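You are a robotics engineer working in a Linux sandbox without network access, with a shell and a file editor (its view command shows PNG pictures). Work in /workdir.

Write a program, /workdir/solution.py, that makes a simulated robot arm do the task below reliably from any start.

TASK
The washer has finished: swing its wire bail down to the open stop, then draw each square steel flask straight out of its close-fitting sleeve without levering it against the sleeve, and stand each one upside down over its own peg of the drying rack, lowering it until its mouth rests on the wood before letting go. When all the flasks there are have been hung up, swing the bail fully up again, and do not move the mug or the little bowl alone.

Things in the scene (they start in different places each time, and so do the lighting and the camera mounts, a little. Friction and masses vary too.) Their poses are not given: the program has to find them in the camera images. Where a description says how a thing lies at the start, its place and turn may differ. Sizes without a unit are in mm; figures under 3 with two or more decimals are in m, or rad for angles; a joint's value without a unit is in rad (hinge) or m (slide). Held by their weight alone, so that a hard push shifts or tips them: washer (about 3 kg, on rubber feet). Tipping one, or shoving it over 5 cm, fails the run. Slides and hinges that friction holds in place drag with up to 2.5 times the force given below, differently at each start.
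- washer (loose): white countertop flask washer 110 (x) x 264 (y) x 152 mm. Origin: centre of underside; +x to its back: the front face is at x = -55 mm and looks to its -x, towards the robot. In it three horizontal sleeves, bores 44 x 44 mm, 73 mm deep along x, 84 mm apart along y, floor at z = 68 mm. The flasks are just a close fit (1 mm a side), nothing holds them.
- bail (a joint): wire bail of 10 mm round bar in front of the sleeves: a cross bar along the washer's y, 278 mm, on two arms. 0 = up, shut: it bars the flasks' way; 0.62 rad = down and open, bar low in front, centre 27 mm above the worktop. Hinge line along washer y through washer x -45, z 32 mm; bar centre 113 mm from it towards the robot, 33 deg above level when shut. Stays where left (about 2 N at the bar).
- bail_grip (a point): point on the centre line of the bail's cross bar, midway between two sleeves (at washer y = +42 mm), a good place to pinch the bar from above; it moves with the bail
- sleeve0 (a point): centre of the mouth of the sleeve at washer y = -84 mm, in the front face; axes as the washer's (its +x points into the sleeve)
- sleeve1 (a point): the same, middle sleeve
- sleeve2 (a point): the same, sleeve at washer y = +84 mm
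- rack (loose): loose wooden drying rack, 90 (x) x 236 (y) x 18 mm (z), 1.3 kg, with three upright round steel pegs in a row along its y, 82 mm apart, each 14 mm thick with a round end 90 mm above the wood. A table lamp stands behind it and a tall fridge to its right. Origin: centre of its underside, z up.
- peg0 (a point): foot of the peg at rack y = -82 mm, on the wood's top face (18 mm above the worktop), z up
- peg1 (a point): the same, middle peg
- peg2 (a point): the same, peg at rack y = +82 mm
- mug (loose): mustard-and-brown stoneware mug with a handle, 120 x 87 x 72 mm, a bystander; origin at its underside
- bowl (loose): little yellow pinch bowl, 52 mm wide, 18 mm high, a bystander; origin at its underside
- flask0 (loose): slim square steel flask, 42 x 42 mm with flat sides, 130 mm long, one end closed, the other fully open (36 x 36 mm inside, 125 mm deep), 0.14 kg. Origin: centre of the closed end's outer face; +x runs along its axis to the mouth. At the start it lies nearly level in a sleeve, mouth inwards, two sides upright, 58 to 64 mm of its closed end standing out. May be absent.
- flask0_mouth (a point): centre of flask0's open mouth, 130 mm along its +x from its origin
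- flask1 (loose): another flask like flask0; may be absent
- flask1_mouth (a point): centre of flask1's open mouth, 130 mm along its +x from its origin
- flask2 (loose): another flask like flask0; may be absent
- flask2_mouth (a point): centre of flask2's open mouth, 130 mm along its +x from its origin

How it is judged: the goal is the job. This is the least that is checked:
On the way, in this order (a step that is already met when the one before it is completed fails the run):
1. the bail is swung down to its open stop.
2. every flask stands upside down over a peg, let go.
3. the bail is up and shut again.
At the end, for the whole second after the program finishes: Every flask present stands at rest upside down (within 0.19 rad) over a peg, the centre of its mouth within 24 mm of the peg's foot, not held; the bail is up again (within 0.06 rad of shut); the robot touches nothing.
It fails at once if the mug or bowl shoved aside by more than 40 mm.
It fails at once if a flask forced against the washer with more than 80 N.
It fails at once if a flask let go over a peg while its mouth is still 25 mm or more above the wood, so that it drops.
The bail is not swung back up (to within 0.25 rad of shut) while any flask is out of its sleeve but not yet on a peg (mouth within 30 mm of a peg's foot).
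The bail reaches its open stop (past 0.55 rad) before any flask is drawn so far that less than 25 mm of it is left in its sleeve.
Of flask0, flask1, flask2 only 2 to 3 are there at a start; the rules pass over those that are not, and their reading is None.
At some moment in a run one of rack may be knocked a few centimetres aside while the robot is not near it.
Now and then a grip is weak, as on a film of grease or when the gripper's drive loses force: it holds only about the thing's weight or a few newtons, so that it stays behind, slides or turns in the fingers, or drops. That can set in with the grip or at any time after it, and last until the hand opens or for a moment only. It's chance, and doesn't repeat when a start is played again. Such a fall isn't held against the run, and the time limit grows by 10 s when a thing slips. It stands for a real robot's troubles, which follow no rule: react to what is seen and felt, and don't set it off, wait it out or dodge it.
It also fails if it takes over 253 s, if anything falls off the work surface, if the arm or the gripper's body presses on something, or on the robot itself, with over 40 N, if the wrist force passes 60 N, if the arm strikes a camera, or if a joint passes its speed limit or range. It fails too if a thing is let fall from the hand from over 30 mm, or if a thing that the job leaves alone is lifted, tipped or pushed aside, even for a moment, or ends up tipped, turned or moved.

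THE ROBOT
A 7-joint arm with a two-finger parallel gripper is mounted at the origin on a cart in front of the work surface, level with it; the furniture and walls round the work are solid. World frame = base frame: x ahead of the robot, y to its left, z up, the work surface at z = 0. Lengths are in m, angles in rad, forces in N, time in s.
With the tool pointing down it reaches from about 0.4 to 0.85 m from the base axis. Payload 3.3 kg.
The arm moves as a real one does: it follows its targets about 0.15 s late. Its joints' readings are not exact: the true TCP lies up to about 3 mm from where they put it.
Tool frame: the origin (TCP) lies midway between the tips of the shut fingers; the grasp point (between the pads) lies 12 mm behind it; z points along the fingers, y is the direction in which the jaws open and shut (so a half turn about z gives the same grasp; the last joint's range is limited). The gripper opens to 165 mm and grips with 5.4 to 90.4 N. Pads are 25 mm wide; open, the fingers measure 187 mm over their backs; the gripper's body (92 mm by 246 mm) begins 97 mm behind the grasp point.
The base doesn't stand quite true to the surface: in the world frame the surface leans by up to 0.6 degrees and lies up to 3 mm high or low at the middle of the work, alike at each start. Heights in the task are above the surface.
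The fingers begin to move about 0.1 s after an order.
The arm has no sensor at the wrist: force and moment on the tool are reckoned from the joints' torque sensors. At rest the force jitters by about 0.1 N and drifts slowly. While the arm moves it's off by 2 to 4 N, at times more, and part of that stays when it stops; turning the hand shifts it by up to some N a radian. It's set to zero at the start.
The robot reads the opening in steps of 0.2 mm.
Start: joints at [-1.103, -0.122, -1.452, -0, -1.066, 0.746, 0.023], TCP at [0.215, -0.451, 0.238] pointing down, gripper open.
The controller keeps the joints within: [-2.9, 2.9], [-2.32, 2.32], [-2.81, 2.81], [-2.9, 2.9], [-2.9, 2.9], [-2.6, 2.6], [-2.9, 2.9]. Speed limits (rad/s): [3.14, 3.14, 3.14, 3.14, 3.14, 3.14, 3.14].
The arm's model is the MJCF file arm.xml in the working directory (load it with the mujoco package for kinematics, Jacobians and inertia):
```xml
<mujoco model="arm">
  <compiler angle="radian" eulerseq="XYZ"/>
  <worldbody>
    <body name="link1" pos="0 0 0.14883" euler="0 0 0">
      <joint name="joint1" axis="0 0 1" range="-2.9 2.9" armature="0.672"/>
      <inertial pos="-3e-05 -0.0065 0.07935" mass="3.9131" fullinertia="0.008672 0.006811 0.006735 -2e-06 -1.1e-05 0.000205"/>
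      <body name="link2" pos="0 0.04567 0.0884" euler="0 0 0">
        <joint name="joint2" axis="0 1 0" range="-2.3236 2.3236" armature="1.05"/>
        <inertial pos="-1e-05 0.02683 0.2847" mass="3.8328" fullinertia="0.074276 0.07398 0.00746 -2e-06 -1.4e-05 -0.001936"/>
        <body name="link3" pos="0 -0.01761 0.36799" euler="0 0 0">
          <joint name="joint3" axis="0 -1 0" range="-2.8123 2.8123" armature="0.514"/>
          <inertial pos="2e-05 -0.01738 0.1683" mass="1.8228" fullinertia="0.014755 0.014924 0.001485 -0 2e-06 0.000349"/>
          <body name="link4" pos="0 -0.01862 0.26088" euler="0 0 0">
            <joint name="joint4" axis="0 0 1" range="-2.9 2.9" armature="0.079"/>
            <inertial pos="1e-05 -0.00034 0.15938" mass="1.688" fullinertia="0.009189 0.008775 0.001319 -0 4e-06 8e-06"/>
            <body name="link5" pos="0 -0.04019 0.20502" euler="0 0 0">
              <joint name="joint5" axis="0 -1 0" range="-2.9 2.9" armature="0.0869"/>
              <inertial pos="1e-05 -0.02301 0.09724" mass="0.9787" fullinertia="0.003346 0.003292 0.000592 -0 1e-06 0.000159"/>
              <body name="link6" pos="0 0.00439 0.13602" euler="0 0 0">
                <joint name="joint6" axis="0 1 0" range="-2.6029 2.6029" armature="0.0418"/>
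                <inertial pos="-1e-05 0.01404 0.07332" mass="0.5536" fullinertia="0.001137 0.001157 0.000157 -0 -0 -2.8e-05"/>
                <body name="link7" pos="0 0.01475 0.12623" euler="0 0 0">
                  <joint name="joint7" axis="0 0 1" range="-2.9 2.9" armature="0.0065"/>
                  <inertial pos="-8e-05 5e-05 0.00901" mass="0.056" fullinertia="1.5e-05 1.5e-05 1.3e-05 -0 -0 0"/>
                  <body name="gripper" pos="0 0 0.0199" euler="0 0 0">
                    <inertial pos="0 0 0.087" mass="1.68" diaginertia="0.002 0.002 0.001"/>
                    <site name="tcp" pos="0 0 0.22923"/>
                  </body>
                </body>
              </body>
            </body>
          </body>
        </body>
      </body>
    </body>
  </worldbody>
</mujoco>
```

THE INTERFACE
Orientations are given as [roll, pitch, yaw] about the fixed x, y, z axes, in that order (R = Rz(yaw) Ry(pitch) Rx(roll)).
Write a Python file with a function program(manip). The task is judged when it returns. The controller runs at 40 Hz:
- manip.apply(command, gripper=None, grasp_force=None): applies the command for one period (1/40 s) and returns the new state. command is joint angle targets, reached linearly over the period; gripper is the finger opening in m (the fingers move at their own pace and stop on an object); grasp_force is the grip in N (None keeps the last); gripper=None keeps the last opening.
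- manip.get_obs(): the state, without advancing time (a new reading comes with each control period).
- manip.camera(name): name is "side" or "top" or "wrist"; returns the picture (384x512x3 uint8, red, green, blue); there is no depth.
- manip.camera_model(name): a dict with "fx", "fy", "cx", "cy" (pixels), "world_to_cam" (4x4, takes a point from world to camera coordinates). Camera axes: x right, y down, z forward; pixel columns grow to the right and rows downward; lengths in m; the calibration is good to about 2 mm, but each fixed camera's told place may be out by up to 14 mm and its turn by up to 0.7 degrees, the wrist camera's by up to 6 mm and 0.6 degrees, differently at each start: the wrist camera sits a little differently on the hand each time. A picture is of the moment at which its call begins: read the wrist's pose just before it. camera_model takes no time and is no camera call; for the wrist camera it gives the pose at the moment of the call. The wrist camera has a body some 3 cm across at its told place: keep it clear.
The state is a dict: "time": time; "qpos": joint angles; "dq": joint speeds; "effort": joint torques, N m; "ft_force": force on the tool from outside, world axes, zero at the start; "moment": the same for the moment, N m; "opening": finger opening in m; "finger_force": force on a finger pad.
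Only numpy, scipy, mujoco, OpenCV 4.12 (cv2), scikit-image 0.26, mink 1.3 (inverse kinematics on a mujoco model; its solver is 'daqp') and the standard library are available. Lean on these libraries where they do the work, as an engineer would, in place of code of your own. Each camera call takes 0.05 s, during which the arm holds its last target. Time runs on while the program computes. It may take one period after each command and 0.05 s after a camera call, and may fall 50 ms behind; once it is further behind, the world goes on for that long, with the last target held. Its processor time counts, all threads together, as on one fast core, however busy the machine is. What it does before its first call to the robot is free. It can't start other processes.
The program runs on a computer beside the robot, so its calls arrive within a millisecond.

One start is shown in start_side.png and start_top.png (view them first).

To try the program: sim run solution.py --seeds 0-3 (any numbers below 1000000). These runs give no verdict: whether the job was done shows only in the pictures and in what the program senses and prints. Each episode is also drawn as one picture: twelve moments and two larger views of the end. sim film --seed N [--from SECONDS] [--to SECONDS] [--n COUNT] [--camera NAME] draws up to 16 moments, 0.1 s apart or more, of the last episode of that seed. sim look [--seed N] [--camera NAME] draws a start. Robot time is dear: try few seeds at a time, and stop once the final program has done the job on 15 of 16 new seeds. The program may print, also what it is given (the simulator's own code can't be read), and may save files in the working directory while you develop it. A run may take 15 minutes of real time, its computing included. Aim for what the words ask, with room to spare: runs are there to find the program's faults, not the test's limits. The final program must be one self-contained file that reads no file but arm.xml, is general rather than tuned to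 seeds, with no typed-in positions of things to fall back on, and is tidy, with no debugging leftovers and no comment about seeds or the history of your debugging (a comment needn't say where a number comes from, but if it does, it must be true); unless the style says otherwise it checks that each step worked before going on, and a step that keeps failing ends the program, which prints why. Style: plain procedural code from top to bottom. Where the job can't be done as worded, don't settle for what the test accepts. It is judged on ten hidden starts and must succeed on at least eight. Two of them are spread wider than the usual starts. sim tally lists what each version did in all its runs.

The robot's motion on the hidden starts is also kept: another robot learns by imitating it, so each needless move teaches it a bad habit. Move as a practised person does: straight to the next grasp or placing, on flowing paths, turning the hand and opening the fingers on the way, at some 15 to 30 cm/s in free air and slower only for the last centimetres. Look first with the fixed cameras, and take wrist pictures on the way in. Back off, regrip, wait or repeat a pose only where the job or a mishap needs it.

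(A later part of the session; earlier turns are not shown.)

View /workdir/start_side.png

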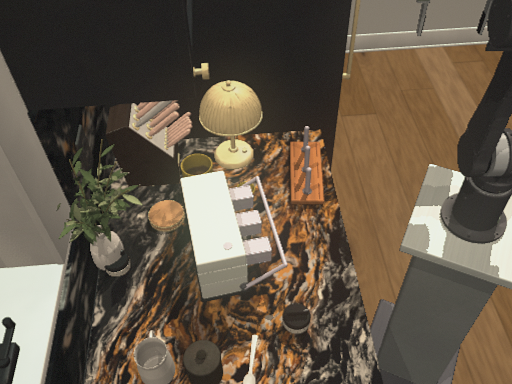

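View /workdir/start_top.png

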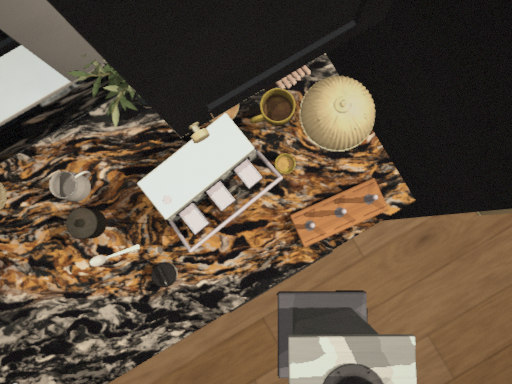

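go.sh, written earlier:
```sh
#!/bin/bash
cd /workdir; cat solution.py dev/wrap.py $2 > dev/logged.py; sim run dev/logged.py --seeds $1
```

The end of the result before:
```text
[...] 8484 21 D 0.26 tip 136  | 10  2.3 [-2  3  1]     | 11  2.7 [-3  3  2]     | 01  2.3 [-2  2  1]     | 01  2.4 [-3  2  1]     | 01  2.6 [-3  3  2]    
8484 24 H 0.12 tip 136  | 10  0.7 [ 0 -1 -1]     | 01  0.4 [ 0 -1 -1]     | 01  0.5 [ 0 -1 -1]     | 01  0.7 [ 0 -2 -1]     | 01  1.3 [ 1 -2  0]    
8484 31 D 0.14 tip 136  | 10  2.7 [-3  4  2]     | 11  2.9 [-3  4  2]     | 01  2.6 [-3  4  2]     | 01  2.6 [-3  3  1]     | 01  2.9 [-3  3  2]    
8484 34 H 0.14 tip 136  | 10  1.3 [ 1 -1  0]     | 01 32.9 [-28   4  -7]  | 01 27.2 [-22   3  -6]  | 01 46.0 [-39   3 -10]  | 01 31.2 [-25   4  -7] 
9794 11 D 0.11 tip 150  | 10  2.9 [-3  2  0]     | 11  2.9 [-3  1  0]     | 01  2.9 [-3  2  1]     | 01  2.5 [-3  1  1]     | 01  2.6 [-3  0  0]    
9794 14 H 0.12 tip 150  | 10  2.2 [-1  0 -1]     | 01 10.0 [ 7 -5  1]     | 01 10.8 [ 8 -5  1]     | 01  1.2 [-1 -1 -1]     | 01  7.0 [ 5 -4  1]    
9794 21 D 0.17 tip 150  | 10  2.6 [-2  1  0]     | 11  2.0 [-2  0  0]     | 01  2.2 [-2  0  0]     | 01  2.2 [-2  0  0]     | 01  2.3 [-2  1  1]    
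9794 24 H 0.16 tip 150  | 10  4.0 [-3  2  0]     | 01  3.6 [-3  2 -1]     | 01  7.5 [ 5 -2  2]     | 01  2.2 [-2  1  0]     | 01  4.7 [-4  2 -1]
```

```bash
cd /workdir && cat > /tmp/e.py <<'E'
import sys;sys.path.insert(0,'/workdir/dev');from ed import *
P='/workdir/solution.py'
rep(P,'BRACKET_TIP = np.array([-0.060, 0.0, -0.1204])\n','')
rep(P,"clear = pixels[..., 1] < project(s, wrist, moved(wrist.hand, BRACKET_TIP))[1] - 5","clear = pixels[..., 1] < project(s, wrist, moved(wrist.hand, BRACKET_HOLES))[:, 1].min() - 30")
setfn(P,'lower_flask','''
def lower_flask(s, peg):
    """Lower the flask round a peg. True if its mouth has come to rest on the wood."""
    above, inside, down = (hang_pose(s, peg, s.grip, s.hand[3], z)
                           for z in (PEG_TIP + 0.008, PEG_TIP - 0.028, PEG_FOOT - 0.008))
    poses = timed(route([s.hand, above, down], 0.012), speed=0.15, arrival=0.025)
    entry = np.sum(poses[:, 2] > inside[2])
    if press(s, poses[:entry], -UP[:3], 6.0):
        return False
    track_rack(s, [take_picture(s, "wrist")])
    if np.linalg.norm(mouth_offset(s, peg)[:2]) > 0.014:
        return False
    felt = press(s, [*poses[entry:], *[down] * 6], -UP[:3], 4.5)
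    if holding(s) and not (felt and mouth_offset(s, peg)[2] < 0.008):
        measure_grip(s)
    return holding(s) and mouth_offset(s, peg)[2] < 0.008
''')
setfn(P,'hang_flask','''
def hang_flask(s, peg):
    """Carry the held flask to a peg and stand it there. False if it is lost on the way."""
    for _ in range(8):
        move(s, plan_carry(s, peg), arrival=0.1)
        settle(s, 0.005)
        if not holding(s):
            return False
        wrist, top = take_picture(s, "wrist"), take_picture(s, "top")
        if not grip_kept(s, wrist):
            measure_grip(s)
        seen = track_rack(s, [wrist, top])
        if not seen or np.linalg.norm((hang_pose(s, peg, s.grip, s.hand[3], HOVER) - s.hand) * METRIC) > 0.02:
            continue
        if lower_flask(s, peg):
            turn = s.hand[3] - heading(s.pose["rack"])
            let_go(s, FLASK_OPENING)
            if flask_fit(s, [sight(s, take_picture(s, "wrist"))], on_peg(s, peg, turn)[None])[0] < -0.05:
                return False
            s.pegs[peg] = turn
            return True
        if not holding(s):
            return False
        move(s, [s.hand + max(0, HOVER - PEG_FOOT - mouth_offset(s, peg)[2]) * UP])
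    raise RuntimeError("the flask will not go over its peg")
''')
rep(P,'''        views = [take_picture(s, name) for name in ("top", "side", "wrist")]
        track_rack(s, views[:1])
        slid = measure_grip(s, views)
''','''        track_rack(s, [take_picture(s, "top")])
        slid = not (drawn and grip_kept(s, take_picture(s, "wrist"))) and measure_grip(s)
''')
rep(P,'''            measure_grip(s, [take_picture(s, name) for name in ("top", "side", "wrist")])''','''            measure_grip(s)''')
E
python /tmp/e.py
cat > dev/wrap.py <<'E'


import pickle as _pk, time as _tm, traceback as _tb, copy as _cp
_program, _start = program, start
np.set_printoptions(precision=3, suppress=True, linewidth=200)
class _Rec:
    def __init__(r, m): r.m=m; r.log=[]; r.pics=[]; r.s=None; r.last=None; r.stack=[]; r.calls={}; r.mem={}
    def get_obs(r): r.last=r.m.get_obs(); return r.last
    def apply(r, q, g=None, f=None):
        g, f = _fault(r, g, f)
        o=r.m.apply(q,g,f); r.log.append((q.copy(), r.s.hand.copy(), g, f, o)); return o
    def camera_model(r, n): r.model=r.m.camera_model(n); return r.model
    def camera(r, n):
        s=r.s; st=dict(pose=dict(s.pose),covariance=s.covariance.copy(),sleeves=_cp.copy(s.sleeves),pegs=dict(s.pegs),grip=s.grip,bail=s.bail,hand=s.hand,target=s.target)
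        img=r.m.camera(n); r.pics.append(dict(cam=n,obs=r.last,model=r.model,img=img,state=st,where='/'.join(r.stack))); return img
def _fault(r, g, f): return g, f
def _g(s): return None if s.grip is None else (s.grip*[1000,1000,57.3]).round(1)
def _trace(name, show):
    f=globals()[name]
    def w(s,*a,**k):
        r=s.manip; r.stack.append(name); r.calls[name]=r.calls.get(name,0)+1; b=dict(s.pose); t=s.obs['time']
        try: o=f(s,*a,**k)
        finally: r.stack.pop()
        x=show(s,a,o,b)
        if x is not None: print('%5.1f #%d'%(s.obs['time'],len(r.pics)),' '*len(r.stack)+name,x)
        return o
    globals()[name]=w
def _d(s,b,n):
    d=np.linalg.inv(b[n])@s.pose[n]; return (d[:3,3]*1000).round(1),round(np.degrees(heading(d)),1)
def _rk(s,a,o,b):
    d,t=_d(s,b,'rack'); return '%s %s %s %s'%([v.name for v in a[0]],o,d,t) if not o or abs(d).max()>3 or _V else None
_V=False
_trace('track_rack',_rk)
_trace('track_washer',lambda s,a,o,b:'%s %s'%_d(s,b,'washer') if abs(_d(s,b,'washer')[0]).max()>3 or _V else None)
_trace('survey',lambda s,a,o,b:'%s washer %s %.0f rack %s %.0f'%(list(s.sleeves),s.pose['washer'][:2,3],np.degrees(heading(s.pose['washer'])),s.pose['rack'][:2,3],np.degrees(heading(s.pose['rack']))))
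_trace('grip_kept',lambda s,a,o,b:'%s %s'%(o,_g(s)) if not o or _V else None)
_trace('measure_grip',lambda s,a,o,b:'%s %s'%(o,_g(s)))
_trace('swing_bail',lambda s,a,o,b:'%.3f'%s.bail)
_trace('move',lambda s,a,o,b:None if o else 'STOPPED op %.1f ff %.1f'%(s.obs['opening']*1000,s.obs['finger_force']))
_trace('approach',lambda s,a,o,b:None if o else 'STOPPED')
_trace('close_on',lambda s,a,o,b:None if o else 'op %.1f'%(s.obs['opening']*1000))
_trace('draw_flask',lambda s,a,o,b:'%s %s %s'%(a,o,_g(s)))
_trace('lower_flask',lambda s,a,o,b:'%s %s %s turn %.0f'%(o,(mouth_offset(s,a[0])*1000).round(1),_g(s),np.degrees(s.hand[3])))
_trace('hang_flask',lambda s,a,o,b:None if o else 'False')
_trace('flask_fit',lambda s,a,o,b:'%.2f'%o[0] if len(o)==1 and (_V or o[0]<.1) else None)
_trace('search_sleeves',lambda s,a,o,b:'%.2f %d %.3f'%o)
_trace('search_pegs',lambda s,a,o,b:'%.2f %d %.2f'%o)
_trace('search_worktop',lambda s,a,o,b:'%.2f %s'%(o[0],None if o[1] is None else (o[1][:3,3],o[1][:3,0])))
_trace('find_flask',lambda s,a,o,b:'%s %s %s'%(s.sleeves,list(s.pegs),None if s.loose is None else (s.loose[:3,3],s.loose[:3,0])))
_trace('plan_pick',lambda s,a,o,b:'%.1f %s %s %s'%o)
_trace('pick_up',lambda s,a,o,b:str(o))
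_trace('plan_carry',lambda s,a,o,b:None)
def start(m):
    m.s=_start(m); return m.s
def program(manip):
    r=_Rec(manip)
    try: _program(r)
    except Exception: print(_tb.format_exc())
    for n in ('wrist','top','side'): take_picture(r.s,n)
    T=np.array([l[4]['time'] for l in r.log]); st=[(round(t,1),round(d,2)) for t,d in zip(T,np.diff(T)) if d>.2]
    dips=[round(l[4]['time'],1) for a,l in zip(r.log,r.log[1:]) if l[2]==0 and a[2]==0 and l[4]['finger_force']<a[4]['finger_force']*.7 and a[4]['finger_force']>9]
    print('T %.1f F %.0f dq %.2f'%(T[-1],max(np.linalg.norm(l[4]['ft_force']) for l in r.log),max(abs(l[4]['dq']).max() for l in r.log)),'dips',*dips,'stalls',*['%.1f:%.2f'%x for x in st])
    name='dev/data/v2_%04d%s.pkl'%(int(abs(r.pics[0]['model']['world_to_cam'][:3,3].sum())*1e5)%10000,_TAG)
    _pk.dump((r.log,r.pics),open(name,'wb')); print(name)
_TAG=''
E
sed -i "s#def load(n): return.*#def load(n): return pickle.load(open(f'/workdir/dev/data/{n}.pkl' if n[0]=='v' else f'/workdir/dev/data/run_{n}.pkl','rb'))#" dev/show.py
echo "_V=True" > dev/verbose.py
cat > dev/dry2.py <<'E'
import sys;sys.path.insert(0,'/workdir');from common import *
import solution as S,time,io,contextlib
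class Mn:
    def __init__(s,d): s.d=d;s.q=d['obs']['qpos'];s.t=0;s.o=.165;s.log=[];s.last=time.process_time();s.stall=[];s.s=None;s.gaps=[]
    def get_obs(s): return dict(qpos=s.q,time=s.t,opening=s.o,ft_force=np.zeros(3),finger_force=40)
    def apply(s,q,g=None,f=None):
        e=time.process_time()-s.last
        if e>.2: s.stall.append((round(s.t,1),round(e,2)))
        s.t+=.025
        if g is not None: s.o=g if g>0 else (.01 if f<30 else .042)
        st=s.s
        if st is not None and 'rack' in st.pose and len(s.log)%3==0:
            S.arrange(st,s.o);S.put(st,'bail',None)
            if st.grip is None: gap=S.crowding(st,st.hand)[1][0]
            else: gap=S.crowding(st,st.hand,st.grip if st.hand[2]>.11 and st.hand[2]>.235 else None)[1][0]
            c=st.scene.contact;who=tuple(st.scene.model.body(st.scene.model.geom_bodyid[g]).name+str(g-st.scene.model.body_geomadr[st.scene.model.geom_bodyid[g]]) for g in c.geom[c.dist.argmin()]) if st.scene.ncon else None
            fk(q);err=np.linalg.norm(fk(q)[:3,3]-(S.hand_frame(st.hand)@[0,0,.012,1])[:3]);s.gaps.append((gap,round(s.t,1),who,err,D.xpos[3][2],D.xpos[6].copy()))
        s.log.append(q);s.q=q;s.last=time.process_time();return s.get_obs()
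    def camera_model(s,c): return s.d[c+'_model']
    def camera(s,c): return s.d[c]
S.track_washer=lambda s:None;S.track_rack=lambda s,v:True;S.grip_kept=lambda s,v:True;S.measure_grip=lambda s:False
S.bail_angle=lambda s,v:S.BAIL_OPEN if s.sleeves else 0.;S.flask_fit=lambda *a:[1]
st0=S.start;lf=S.lower_flask
def run(d,tag,edit=None):
    m=Mn(d);notes=[]
    def st(x): m.s=st0(x);return m.s
    def low(s,p): notes.append('p%d t%.0f h%.0f'%(p,np.degrees(s.grip[2]),np.degrees(s.hand[3])));return lf(s,p)
    S.start=st;S.lower_flask=low;o=io.StringIO()
    with contextlib.redirect_stdout(o): S.program(m)
    L=np.array(m.log);g=min(m.gaps,key=lambda g:g[0])
    print(tag,o.getvalue()[:40].strip()[:None if 'Stop' in o.getvalue() else 4],'T%.1f'%m.t,'v %.1f'%(abs(np.diff(L,axis=0)).max()*40),'j7',L[:,6].min().round(1),L[:,6].max().round(1),'gap',round(g[0],3),g[1:3],'err %.4f elbow %.2f'%(max(g[3] for g in m.gaps),min(g[4] for g in m.gaps)),'u %.2f'%max(g[5][:2]@[.866,.5] for g in m.gaps),notes)
    return m
if __name__=='__main__':
    for i in map(int,sys.argv[1:]) if len(sys.argv)>1 else range(16): run(ds[i],i)
E
python dev/dry2.py 2>&1 | sed 's/np.float64//g'
```

```text
0 Done T30.7 v 2.3 j7 -1.7 1.6 gap 0.001 (6.0, ('world0', 'hand5')) err 0.0001 elbow 0.46 u 0.52 ['p0 t45 h137', 'p1 t45 h117']
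1 Done T36.8 v 1.7 j7 -2.2 0.1 gap 0.003 (6.2, ('world0', 'hand5')) err 0.0000 elbow 0.46 u 0.54 ['p0 t45 h135', 'p1 t45 h135', 'p2 t45 h145']
2 Done T38.5 v 2.2 j7 -1.9 0.8 gap 0.001 (6.0, ('world0', 'hand5')) err 0.0000 elbow 0.46 u 0.53 ['p0 t45 h146', 'p1 t45 h116', 'p2 t45 h126']
3 Done T29.0 v 2.2 j7 -1.5 0.7 gap 0.003 (6.1, ('world0', 'hand5')) err 0.0000 elbow 0.46 u 0.52 ['p1 t45 h123', 'p2 t45 h133']
4 Done T28.7 v 1.7 j7 -1.8 0.1 gap 0.0 (6.1, ('world0', 'hand5')) err 0.0001 elbow 0.46 u 0.52 ['p0 t45 h117', 'p1 t37 h117']
5 Done T41.2 v 2.4 j7 -1.6 2.0 gap 0.001 (6.0, ('world0', 'hand5')) err 0.0001 elbow 0.46 u 0.51 ['p0 t45 h133', 'p1 t45 h123', 'p2 t37 h123']
6 Done T40.4 v 2.4 j7 -1.7 1.6 gap 0.002 (6.0, ('world0', 'hand5')) err 0.0000 elbow 0.47 u 0.50 ['p0 t45 h139', 'p1 t45 h119', 'p2 t45 h129']
7 Done T41.2 v 2.2 j7 -1.7 1.8 gap 0.002 (6.1, ('world0', 'hand5')) err 0.0000 elbow 0.46 u 0.54 ['p0 t45 h136', 'p1 t45 h116', 'p2 t45 h126']
8 Done T30.3 v 2.2 j7 -1.7 1.0 gap 0.003 (6.2, ('world0', 'hand5')) err 0.0000 elbow 0.46 u 0.53 ['p0 t45 h137', 'p1 t45 h117']
9 Done T39.4 v 2.3 j7 -1.6 1.4 gap 0.001 (6.0, ('world0', 'hand5')) err 0.0000 elbow 0.46 u 0.50 ['p0 t45 h129', 'p1 t45 h119', 'p2 t45 h129']
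10 Done T32.1 v 2.3 j7 -1.9 2.0 gap 0.002 (6.0, ('world0', 'hand5')) err 0.0000 elbow 0.46 u 0.51 ['p1 t45 h156', 'p2 t37 h126']
11 Done T38.6 v 2.3 j7 -2.0 0.9 gap 0.002 (6.0, ('world0', 'hand5')) err 0.0000 elbow 0.46 u 0.50 ['p0 t45 h156', 'p1 t45 h126', 'p2 t45 h126']
12 Done T28.8 v 2.1 j7 -1.8 0.4 gap 0.0 (6.1, ('world0', 'hand5')) err 0.0000 elbow 0.46 u 0.54 ['p0 t45 h121', 'p2 t45 h141']
13 Done T28.4 v 1.4 j7 -1.8 0.1 gap -0.005 (6.0, ('rack3', 'hand1')) err 0.0000 elbow 0.46 u 0.52 ['p0 t37 h122', 'p1 t53 h132']
14 Done T41.2 v 2.3 j7 -1.9 1.6 gap 0.002 (6.0, ('world0', 'hand5')) err 0.0001 elbow 0.46 u 0.55 ['p2 t45 h139', 'p1 t45 h-121', 'p0 t45 h-121']
15 Done T30.0 v 2.2 j7 -1.3 1.6 gap 0.002 (6.2, ('world0', 'hand5')) err 0.0000 elbow 0.46 u 0.56 ['p0 t45 h120', 'p2 t45 h-90']
```

```bash
cd /workdir && dev/go.sh 3,7 dev/verbose.py 2>&1 | sed 's/np.float64//g'
```

```text
seed 3: ran (46.63 s, 0.23 s of it while the program computed)
  peaks (forces smoothed over 0.04 s; joint_speed as a share of its limit): {'wrist_N': 18.07, 'joint_speed': 0.6}
  printed:
      0.1 #3 survey [0, 1, 2] washer [0.566 0.364] 36 rack [0.505 0.024] 39
      2.5 #4   track_rack ['wrist'] True [-1.7  6.5 -2.4] 0.2
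      2.9 #5   track_washer [-0.4 -2.7 -1.7] 0.0
      4.2 #6   track_washer [ 1.  -2.5  1.4] 0.0
      6.6 #8 swing_bail 0.635
      8.7 #9   track_washer [0.  1.2 1.2] 0.1
      9.4 #10  track_washer [0.3 0.2 0.1] -0.0
     11.1 #11  track_rack ['top'] True [-0.1 -0.2  0.1] -0.0
     11.1 #12  grip_kept True [30. -3. 45.]
     11.1 #12 draw_flask (0, 0) True [30. -3. 45.]
     14.1 #14  grip_kept True [30.  -3.2 45.1]
     14.1 #14  track_rack ['wrist', 'top'] True [-0.1 -0.1  0.2] -0.0
     14.6 #15   track_rack ['wrist'] True [-0.1 -0.   0.3] 0.0
     15.5 #15  lower_flask True [ 0.8 -0.  -1.2] [30.  -3.2 45.1] turn 146
     15.7 #16  flask_fit 0.31
     18.6 #17   track_washer [-1.  -0.6 -0.1] 0.1
     19.4 #18  track_washer [-0.4 -0.6  0.3] -0.1
     21.0 #19  track_rack ['top'] True [0.  0.1 0.1] -0.0
     21.1 #20  grip_kept True [30.  -2.4 44.6]
     21.1 #20 draw_flask (1, 1) True [30.  -2.4 44.6]
     23.8 #22  grip_kept True [30. -3. 45.]
     23.8 #22  track_rack ['wrist', 'top'] True [ 0.4  0.  -0.4] -0.0
     24.3 #23   track_rack ['wrist'] True [ 0.2 -0.1  0. ] 0.0
     25.3 #23  lower_flask True [-0.   0.1 -1.6] [30. -3. 45.] turn 116
     25.5 #24  flask_fit 0.10
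     28.3 #25   track_washer [-0.4 -0.8 -0. ] 0.1
     29.0 #26  track_washer [-0.1 -0.5  0.2] -0.0
     29.7 #26  move STOPPED op 42.0 ff 14.5
     29.7 #27  track_rack ['top'] True [-0.3 -0.1 -0. ] 0.0
     29.9 #30  measure_grip True [31.  -3.3 34.6]
     29.9 #30 draw_flask (2, 2) False [31.  -3.3 34.6]
     30.2 #32  track_rack ['top', 'side'] True [-0.3  0.1  0.4] -0.1
     30.2 #32  search_sleeves 0.76 2 -0.174
     30.2 #32  search_pegs -0.30 2 0.00
     30.2 #32  search_worktop 0.76 (array([0.422, 0.366, 0.114]), array([ 0.493,  0.398, -0.774]))
     30.2 #32 find_flask {2: (-0.174)} [0, 1] None
     31.1 #33  track_washer [ 0.6  0.1 -0.1] -0.0
     31.8 #33  close_on op 0.4
     31.8 #33 draw_flask (2, 2) False None
     32.2 #35  track_rack ['top', 'side'] True [-0.1  0.1  0.4] -0.0
     32.2 #35  search_sleeves 1.10 2 -0.124
     32.2 #35  search_pegs -0.47 2 0.00
     32.2 #35  search_worktop 0.79 (array([0.423, 0.368, 0.115]), array([ 0.497,  0.364, -0.788]))
     32.2 #35 find_flask {2: (-0.12399999999999994)} [0, 1] None
     33.1 #36  track_washer [-0.3 -0.1  0.1] 0.0
     34.6 #37  track_rack ['top'] True [ 0.2 -0.   0.1] -0.0
     34.6 #38  grip_kept True [30. -3. 45.]
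     34.6 #38 draw_flask (2, 2) True [30. -3. 45.]
     37.6 #40  grip_kept True [30.  -3.4 45.3]
     37.6 #40  track_rack ['wrist', 'top'] True [-12.8   8.5  -0.6] 0.3
     38.1 #41   track_rack ['wrist'] True [-0.  -0.2 -0.4] 0.0
     39.1 #41  lower_flask True [ 0.2 -0.  -1.2] [30.  -3.4 45.3] turn 126
     39.3 #42  flask_fit 0.09
     41.9 #43   track_washer [0.5 1.  0.7] -0.1
     44.5 #45 swing_bail -0.010
    Done: every flask is on a peg and the bail is shut.
    T 45.2 F 22 dq 1.89 dips 29.7 29.7 stalls 32.1:0.20
    dev/data/v2_0393.pkl
seed 7: ran (45.68 s, 0.08 s of it while the program computed)
  peaks (forces smoothed over 0.04 s; joint_speed as a share of its limit): {'wrist_N': 16.31, 'joint_speed': 0.63}
  printed:
      0.1 #3 survey [0, 1, 2] washer [0.55  0.326] 6 rack [0.487 0.041] 52
      2.5 #4   track_rack ['wrist'] True [-12.7  -0.1  -2.2] 0.2
      2.9 #5   track_washer [ 2.5 -2.1 -1.6] -0.1
      4.2 #6   track_washer [ 3.  -0.5  3.3] 0.0
      6.7 #8 swing_bail 0.590
      8.7 #9   track_washer [ 1.5 -0.1 -1.2] -0.1
      9.5 #10  track_washer [ 0.7  0.2 -0.3] -0.0
     11.1 #11  track_rack ['top'] True [ 0.1 -0.3 -0. ] -0.0
     11.2 #12  grip_kept True [30.  -4.1 45.6]
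     11.2 #12 draw_flask (0, 0) True [30.  -4.1 45.6]
     14.8 #14  grip_kept True [30.  -4.3 45.8]
     14.8 #14  track_rack ['wrist', 'top'] True [-16.9  23.1  -0.1] 0.2
     15.4 #16  grip_kept True [30.  -4.7 46. ]
     15.4 #16  track_rack ['wrist', 'top'] True [ 1.4 10.  -0.5] -0.1
     15.8 #17   track_rack ['wrist'] True [0.1 1.1 0.4] 0.0
     16.7 #17  lower_flask True [ 1.8 -0.3  2.4] [30.  -4.7 46. ] turn 136
     16.9 #18  flask_fit 0.16
     20.3 #19   track_washer [-0.3 -0.3  0.4] -0.0
     21.0 #20  track_washer [ 0.  -0.1  0.3] -0.0
     22.7 #21  track_rack ['top'] True [1.  1.3 0.8] -0.3
     22.7 #22  grip_kept True [30.  -3.2 45.1]
     22.7 #22 draw_flask (1, 1) True [30.  -3.2 45.1]
     26.0 #24  grip_kept True [30.  -4.1 45.6]
     26.0 #24  track_rack ['wrist', 'top'] True [-0.2  0.3 -0.1] -0.0
     26.4 #25   track_rack ['wrist'] True [-0.2 -0.3 -0.2] 0.0
     27.4 #25  lower_flask True [ 0.   0.5 -0.3] [30.  -4.1 45.6] turn 116
     27.6 #26  flask_fit 0.15
     30.7 #27   track_washer [-0.1 -0.1  0.3] 0.0
     31.4 #28  track_washer [-0.3  0.1  0.2] 0.0
     33.0 #29  track_rack ['top'] True [0.2 0.1 0. ] -0.0
     33.1 #30  grip_kept True [30.  -6.2 46.9]
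     33.1 #30 draw_flask (2, 2) True [30.  -6.2 46.9]
     36.4 #32  grip_kept True [30.  -6.4 47. ]
     36.4 #32  track_rack ['wrist', 'top'] True [-0.  0.  0.] 0.0
     36.9 #33   track_rack ['wrist'] True [-0.1 -0.2  0.1] -0.0
     37.7 #33  lower_flask True [0.4 0.8 3.7] [30.  -6.4 47. ] turn 126
     37.9 #34  flask_fit 0.15
     40.8 #35   track_washer [0.2 0.5 0.4] -0.0
     43.6 #37 swing_bail 0.005
    Done: every flask is on a peg and the bail is shut.
    T 44.2 F 24 dq 1.96 dips stalls
    dev/data/v2_5357.pkl
seed 3 drawn, picture: /workdir/pics/film_27_3.png
seed 7 drawn, picture: /workdir/pics/film_27_7.png
2 run
```

```bash
cd /workdir && python dev/pick.py v2_0393:29:33 && python dev/show.py v2_0393 29.0 30.3 1
```

View /workdir/dev/w.png

View /workdir/pics/film_27_3.png

```text
29.02 [443.2 380.4  83.4] [ 36. 135.   0.] err [-2.5 -0.4  1.4] F [-2.7 -0.7 -1.5] op 63.9 ff 0.0
29.09 [443.3 380.3  83.4] [ 36. 135.   0.] err [-1.2 -0.1  0.5] F [-3.6  0.4 -2.2] op 63.9 ff 0.0
29.12 [443.4 380.   83.5] [ 36. 135.   0.] err [-0.7  0.3  0.3] F [-4.   1.3 -2. ] op 63.9 ff 0.0
29.14 [443.4 379.9  83.6] [ 36. 135.   0.] err [-0.4  0.6  0.3] F [-3.4  2.3 -1.9] op 63.9 ff 0.0
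29.17 [443.4 379.9  83.6] [ 36. 135.   0.] err [-0.1  0.7  0.3] F [-2.2  2.1 -2.4] op 63.9 ff 0.0
29.19 [443.4 379.9  83.6] [ 36. 135.   0.] err [0.1 0.7 0.4] F [-2.6  2.1 -2.9] op 63.9 ff 0.0
29.22 [443.4 379.9  83.6] [ 36. 135.   0.] err [0.2 0.6 0.4] F [-2.7  1.4 -2.9] op 63.9 ff 0.0
29.24 [443.4 379.9  83.6] [ 36. 135.   0.] err [0.2 0.5 0.4] F [-3.4  1.7 -2.8] op 63.9 ff 0.0
29.27 [443.4 379.9  83.6] [ 36. 135.   0.] err [0.2 0.4 0.4] F [-4.   1.6 -2.4] op 62.2 ff 0.0
29.29 [443.4 379.9  83.6] [ 36. 135.   0.] err [0.2 0.3 0.3] F [-4.1  2.2 -2.8] op 58.3 ff 0.0
29.32 [443.4 379.9  83.6] [ 36. 135.   0.] err [0.2 0.2 0.3] F [-4.3  2.3 -2.3] op 53.2 ff 0.0
29.34 [443.4 379.9  83.6] [ 36. 135.   0.] err [0.2 0.2 0.3] F [-4.1  1.8 -2.5] op 47.5 ff 0.0
29.37 [443.4 379.9  83.6] [ 36. 135.   0.] err [0.2 0.2 0.2] F [-4.1  2.6 -2.1] op 41.8 ff 22.5
29.39 [443.4 379.9  83.6] [ 36. 135.   0.] err [0.2 0.1 0.2] F [-4.   1.7 -1.5] op 41.8 ff 44.9
29.42 [443.4 379.9  83.6] [ 36. 135.   0.] err [0.2 0.1 0.3] F [-3.8  1.8 -1.4] op 41.8 ff 44.9
29.44 [443.  379.6  83.6] [ 36. 135.   0.] err [0.7 0.1 0.2] F [-3.6  1.8 -1.5] op 41.8 ff 44.9
29.47 [442.7 379.4  83.6] [ 36. 135.   0.] err [1.1 0.1 0.2] F [-3.4  1.8 -1.8] op 41.8 ff 44.9
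29.49 [442.3 379.1  83.6] [ 36. 135.   0.] err [1.6 0.1 0.3] F [-2.   1.9 -2.7] op 41.8 ff 44.9
29.52 [441.7 378.7  83.6] [ 36. 135.   0.] err [2.1 0.  0.3] F [-2.7  1.3 -2.5] op 41.8 ff 44.9
29.54 [440.9 378.1  83.6] [ 36. 135.   0.] err [ 3.  -0.1  0.3] F [-2.8  0.6 -2.6] op 41.8 ff 44.9
29.57 [439.9 377.4  83.6] [ 36. 135.   0.] err [ 4.1 -0.3  0.3] F [-1.7  1.3 -2.8] op 41.8 ff 44.9
29.59 [438.8 376.6  83.6] [ 36. 135.   0.] err [ 5.2 -0.5  0.4] F [-1.7  1.4 -3.1] op 41.8 ff 44.9
29.62 [437.5 375.7  83.5] [ 36. 135.   0.] err [ 6.3 -0.8  0.5] F [ 0.1  0.9 -3.1] op 41.8 ff 44.9
29.64 [436.1 374.6  83.5] [ 36. 135.   0.] err [ 7.4 -0.8  0.6] F [-1.9  0.7 -3.2] op 41.8 ff 33.7
29.67 [434.5 373.5  83.5] [ 36. 135.   0.] err [ 8.5 -0.8  0.7] F [ 0.3  0.5 -2.2] op 42.0 ff 14.5
29.74 [434.5 373.5  83.5] [ 36. 135.   0.] err [ 5.3 -0.5  0.9] F [-1.2  0.9 -2.9] op 42.0 ff 7.9
29.77 [434.5 373.5  83.5] [ 36. 135.   0.] err [ 4.2 -0.5  0.8] F [-1.3  1.4 -2.8] op 42.0 ff 7.8
29.79 [434.5 373.5  83.5] [ 36. 135.   0.] err [ 3.3 -0.4  0.7] F [-2.   1.5 -2.5] op 42.0 ff 7.7
29.82 [434.5 373.5  83.5] [ 36. 135.   0.] err [ 2.7 -0.3  0.7] F [-1.5  1.2 -2. ] op 42.0 ff 7.7
29.99 [434.5 373.5  83.5] [ 36. 135.   0.] err [ 0.8 -0.1  0.6] F [-0.  -0.1 -1.4] op 42.0 ff 7.7
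30.02 [434.5 373.5  83.5] [ 36. 135.   0.] err [ 0.7 -0.1  0.6] F [ 0.2 -0.3 -1. ] op 42.0 ff 7.7
30.04 [434.5 373.5  83.5] [ 36. 135.   0.] err [ 0.7 -0.1  0.6] F [ 0.4 -0.1 -0.6] op 42.0 ff 7.7
30.07 [434.5 373.5  83.5] [ 36. 135.   0.] err [ 0.6 -0.1  0.5] F [-0.2 -0.1 -0.5] op 42.0 ff 7.7
30.09 [434.5 373.5  83.5] [ 36. 135.   0.] err [ 0.5 -0.1  0.5] F [-1.1 -0.4 -0.5] op 43.8 ff 0.0
30.12 [434.5 373.5  83.5] [ 36. 135.   0.] err [ 0.4 -0.   0.4] F [-1.2 -0.4 -0.4] op 47.7 ff 0.0
30.14 [434.5 373.5  83.5] [ 36. 135.   0.] err [ 0.3 -0.   0.3] F [-1.5 -0.4 -0.6] op 52.8 ff 0.0
30.17 [434.5 373.5  83.5] [ 36. 135.   0.] err [ 0.2 -0.   0.3] F [-1.7 -0.4 -0.4] op 57.4 ff 0.0
```

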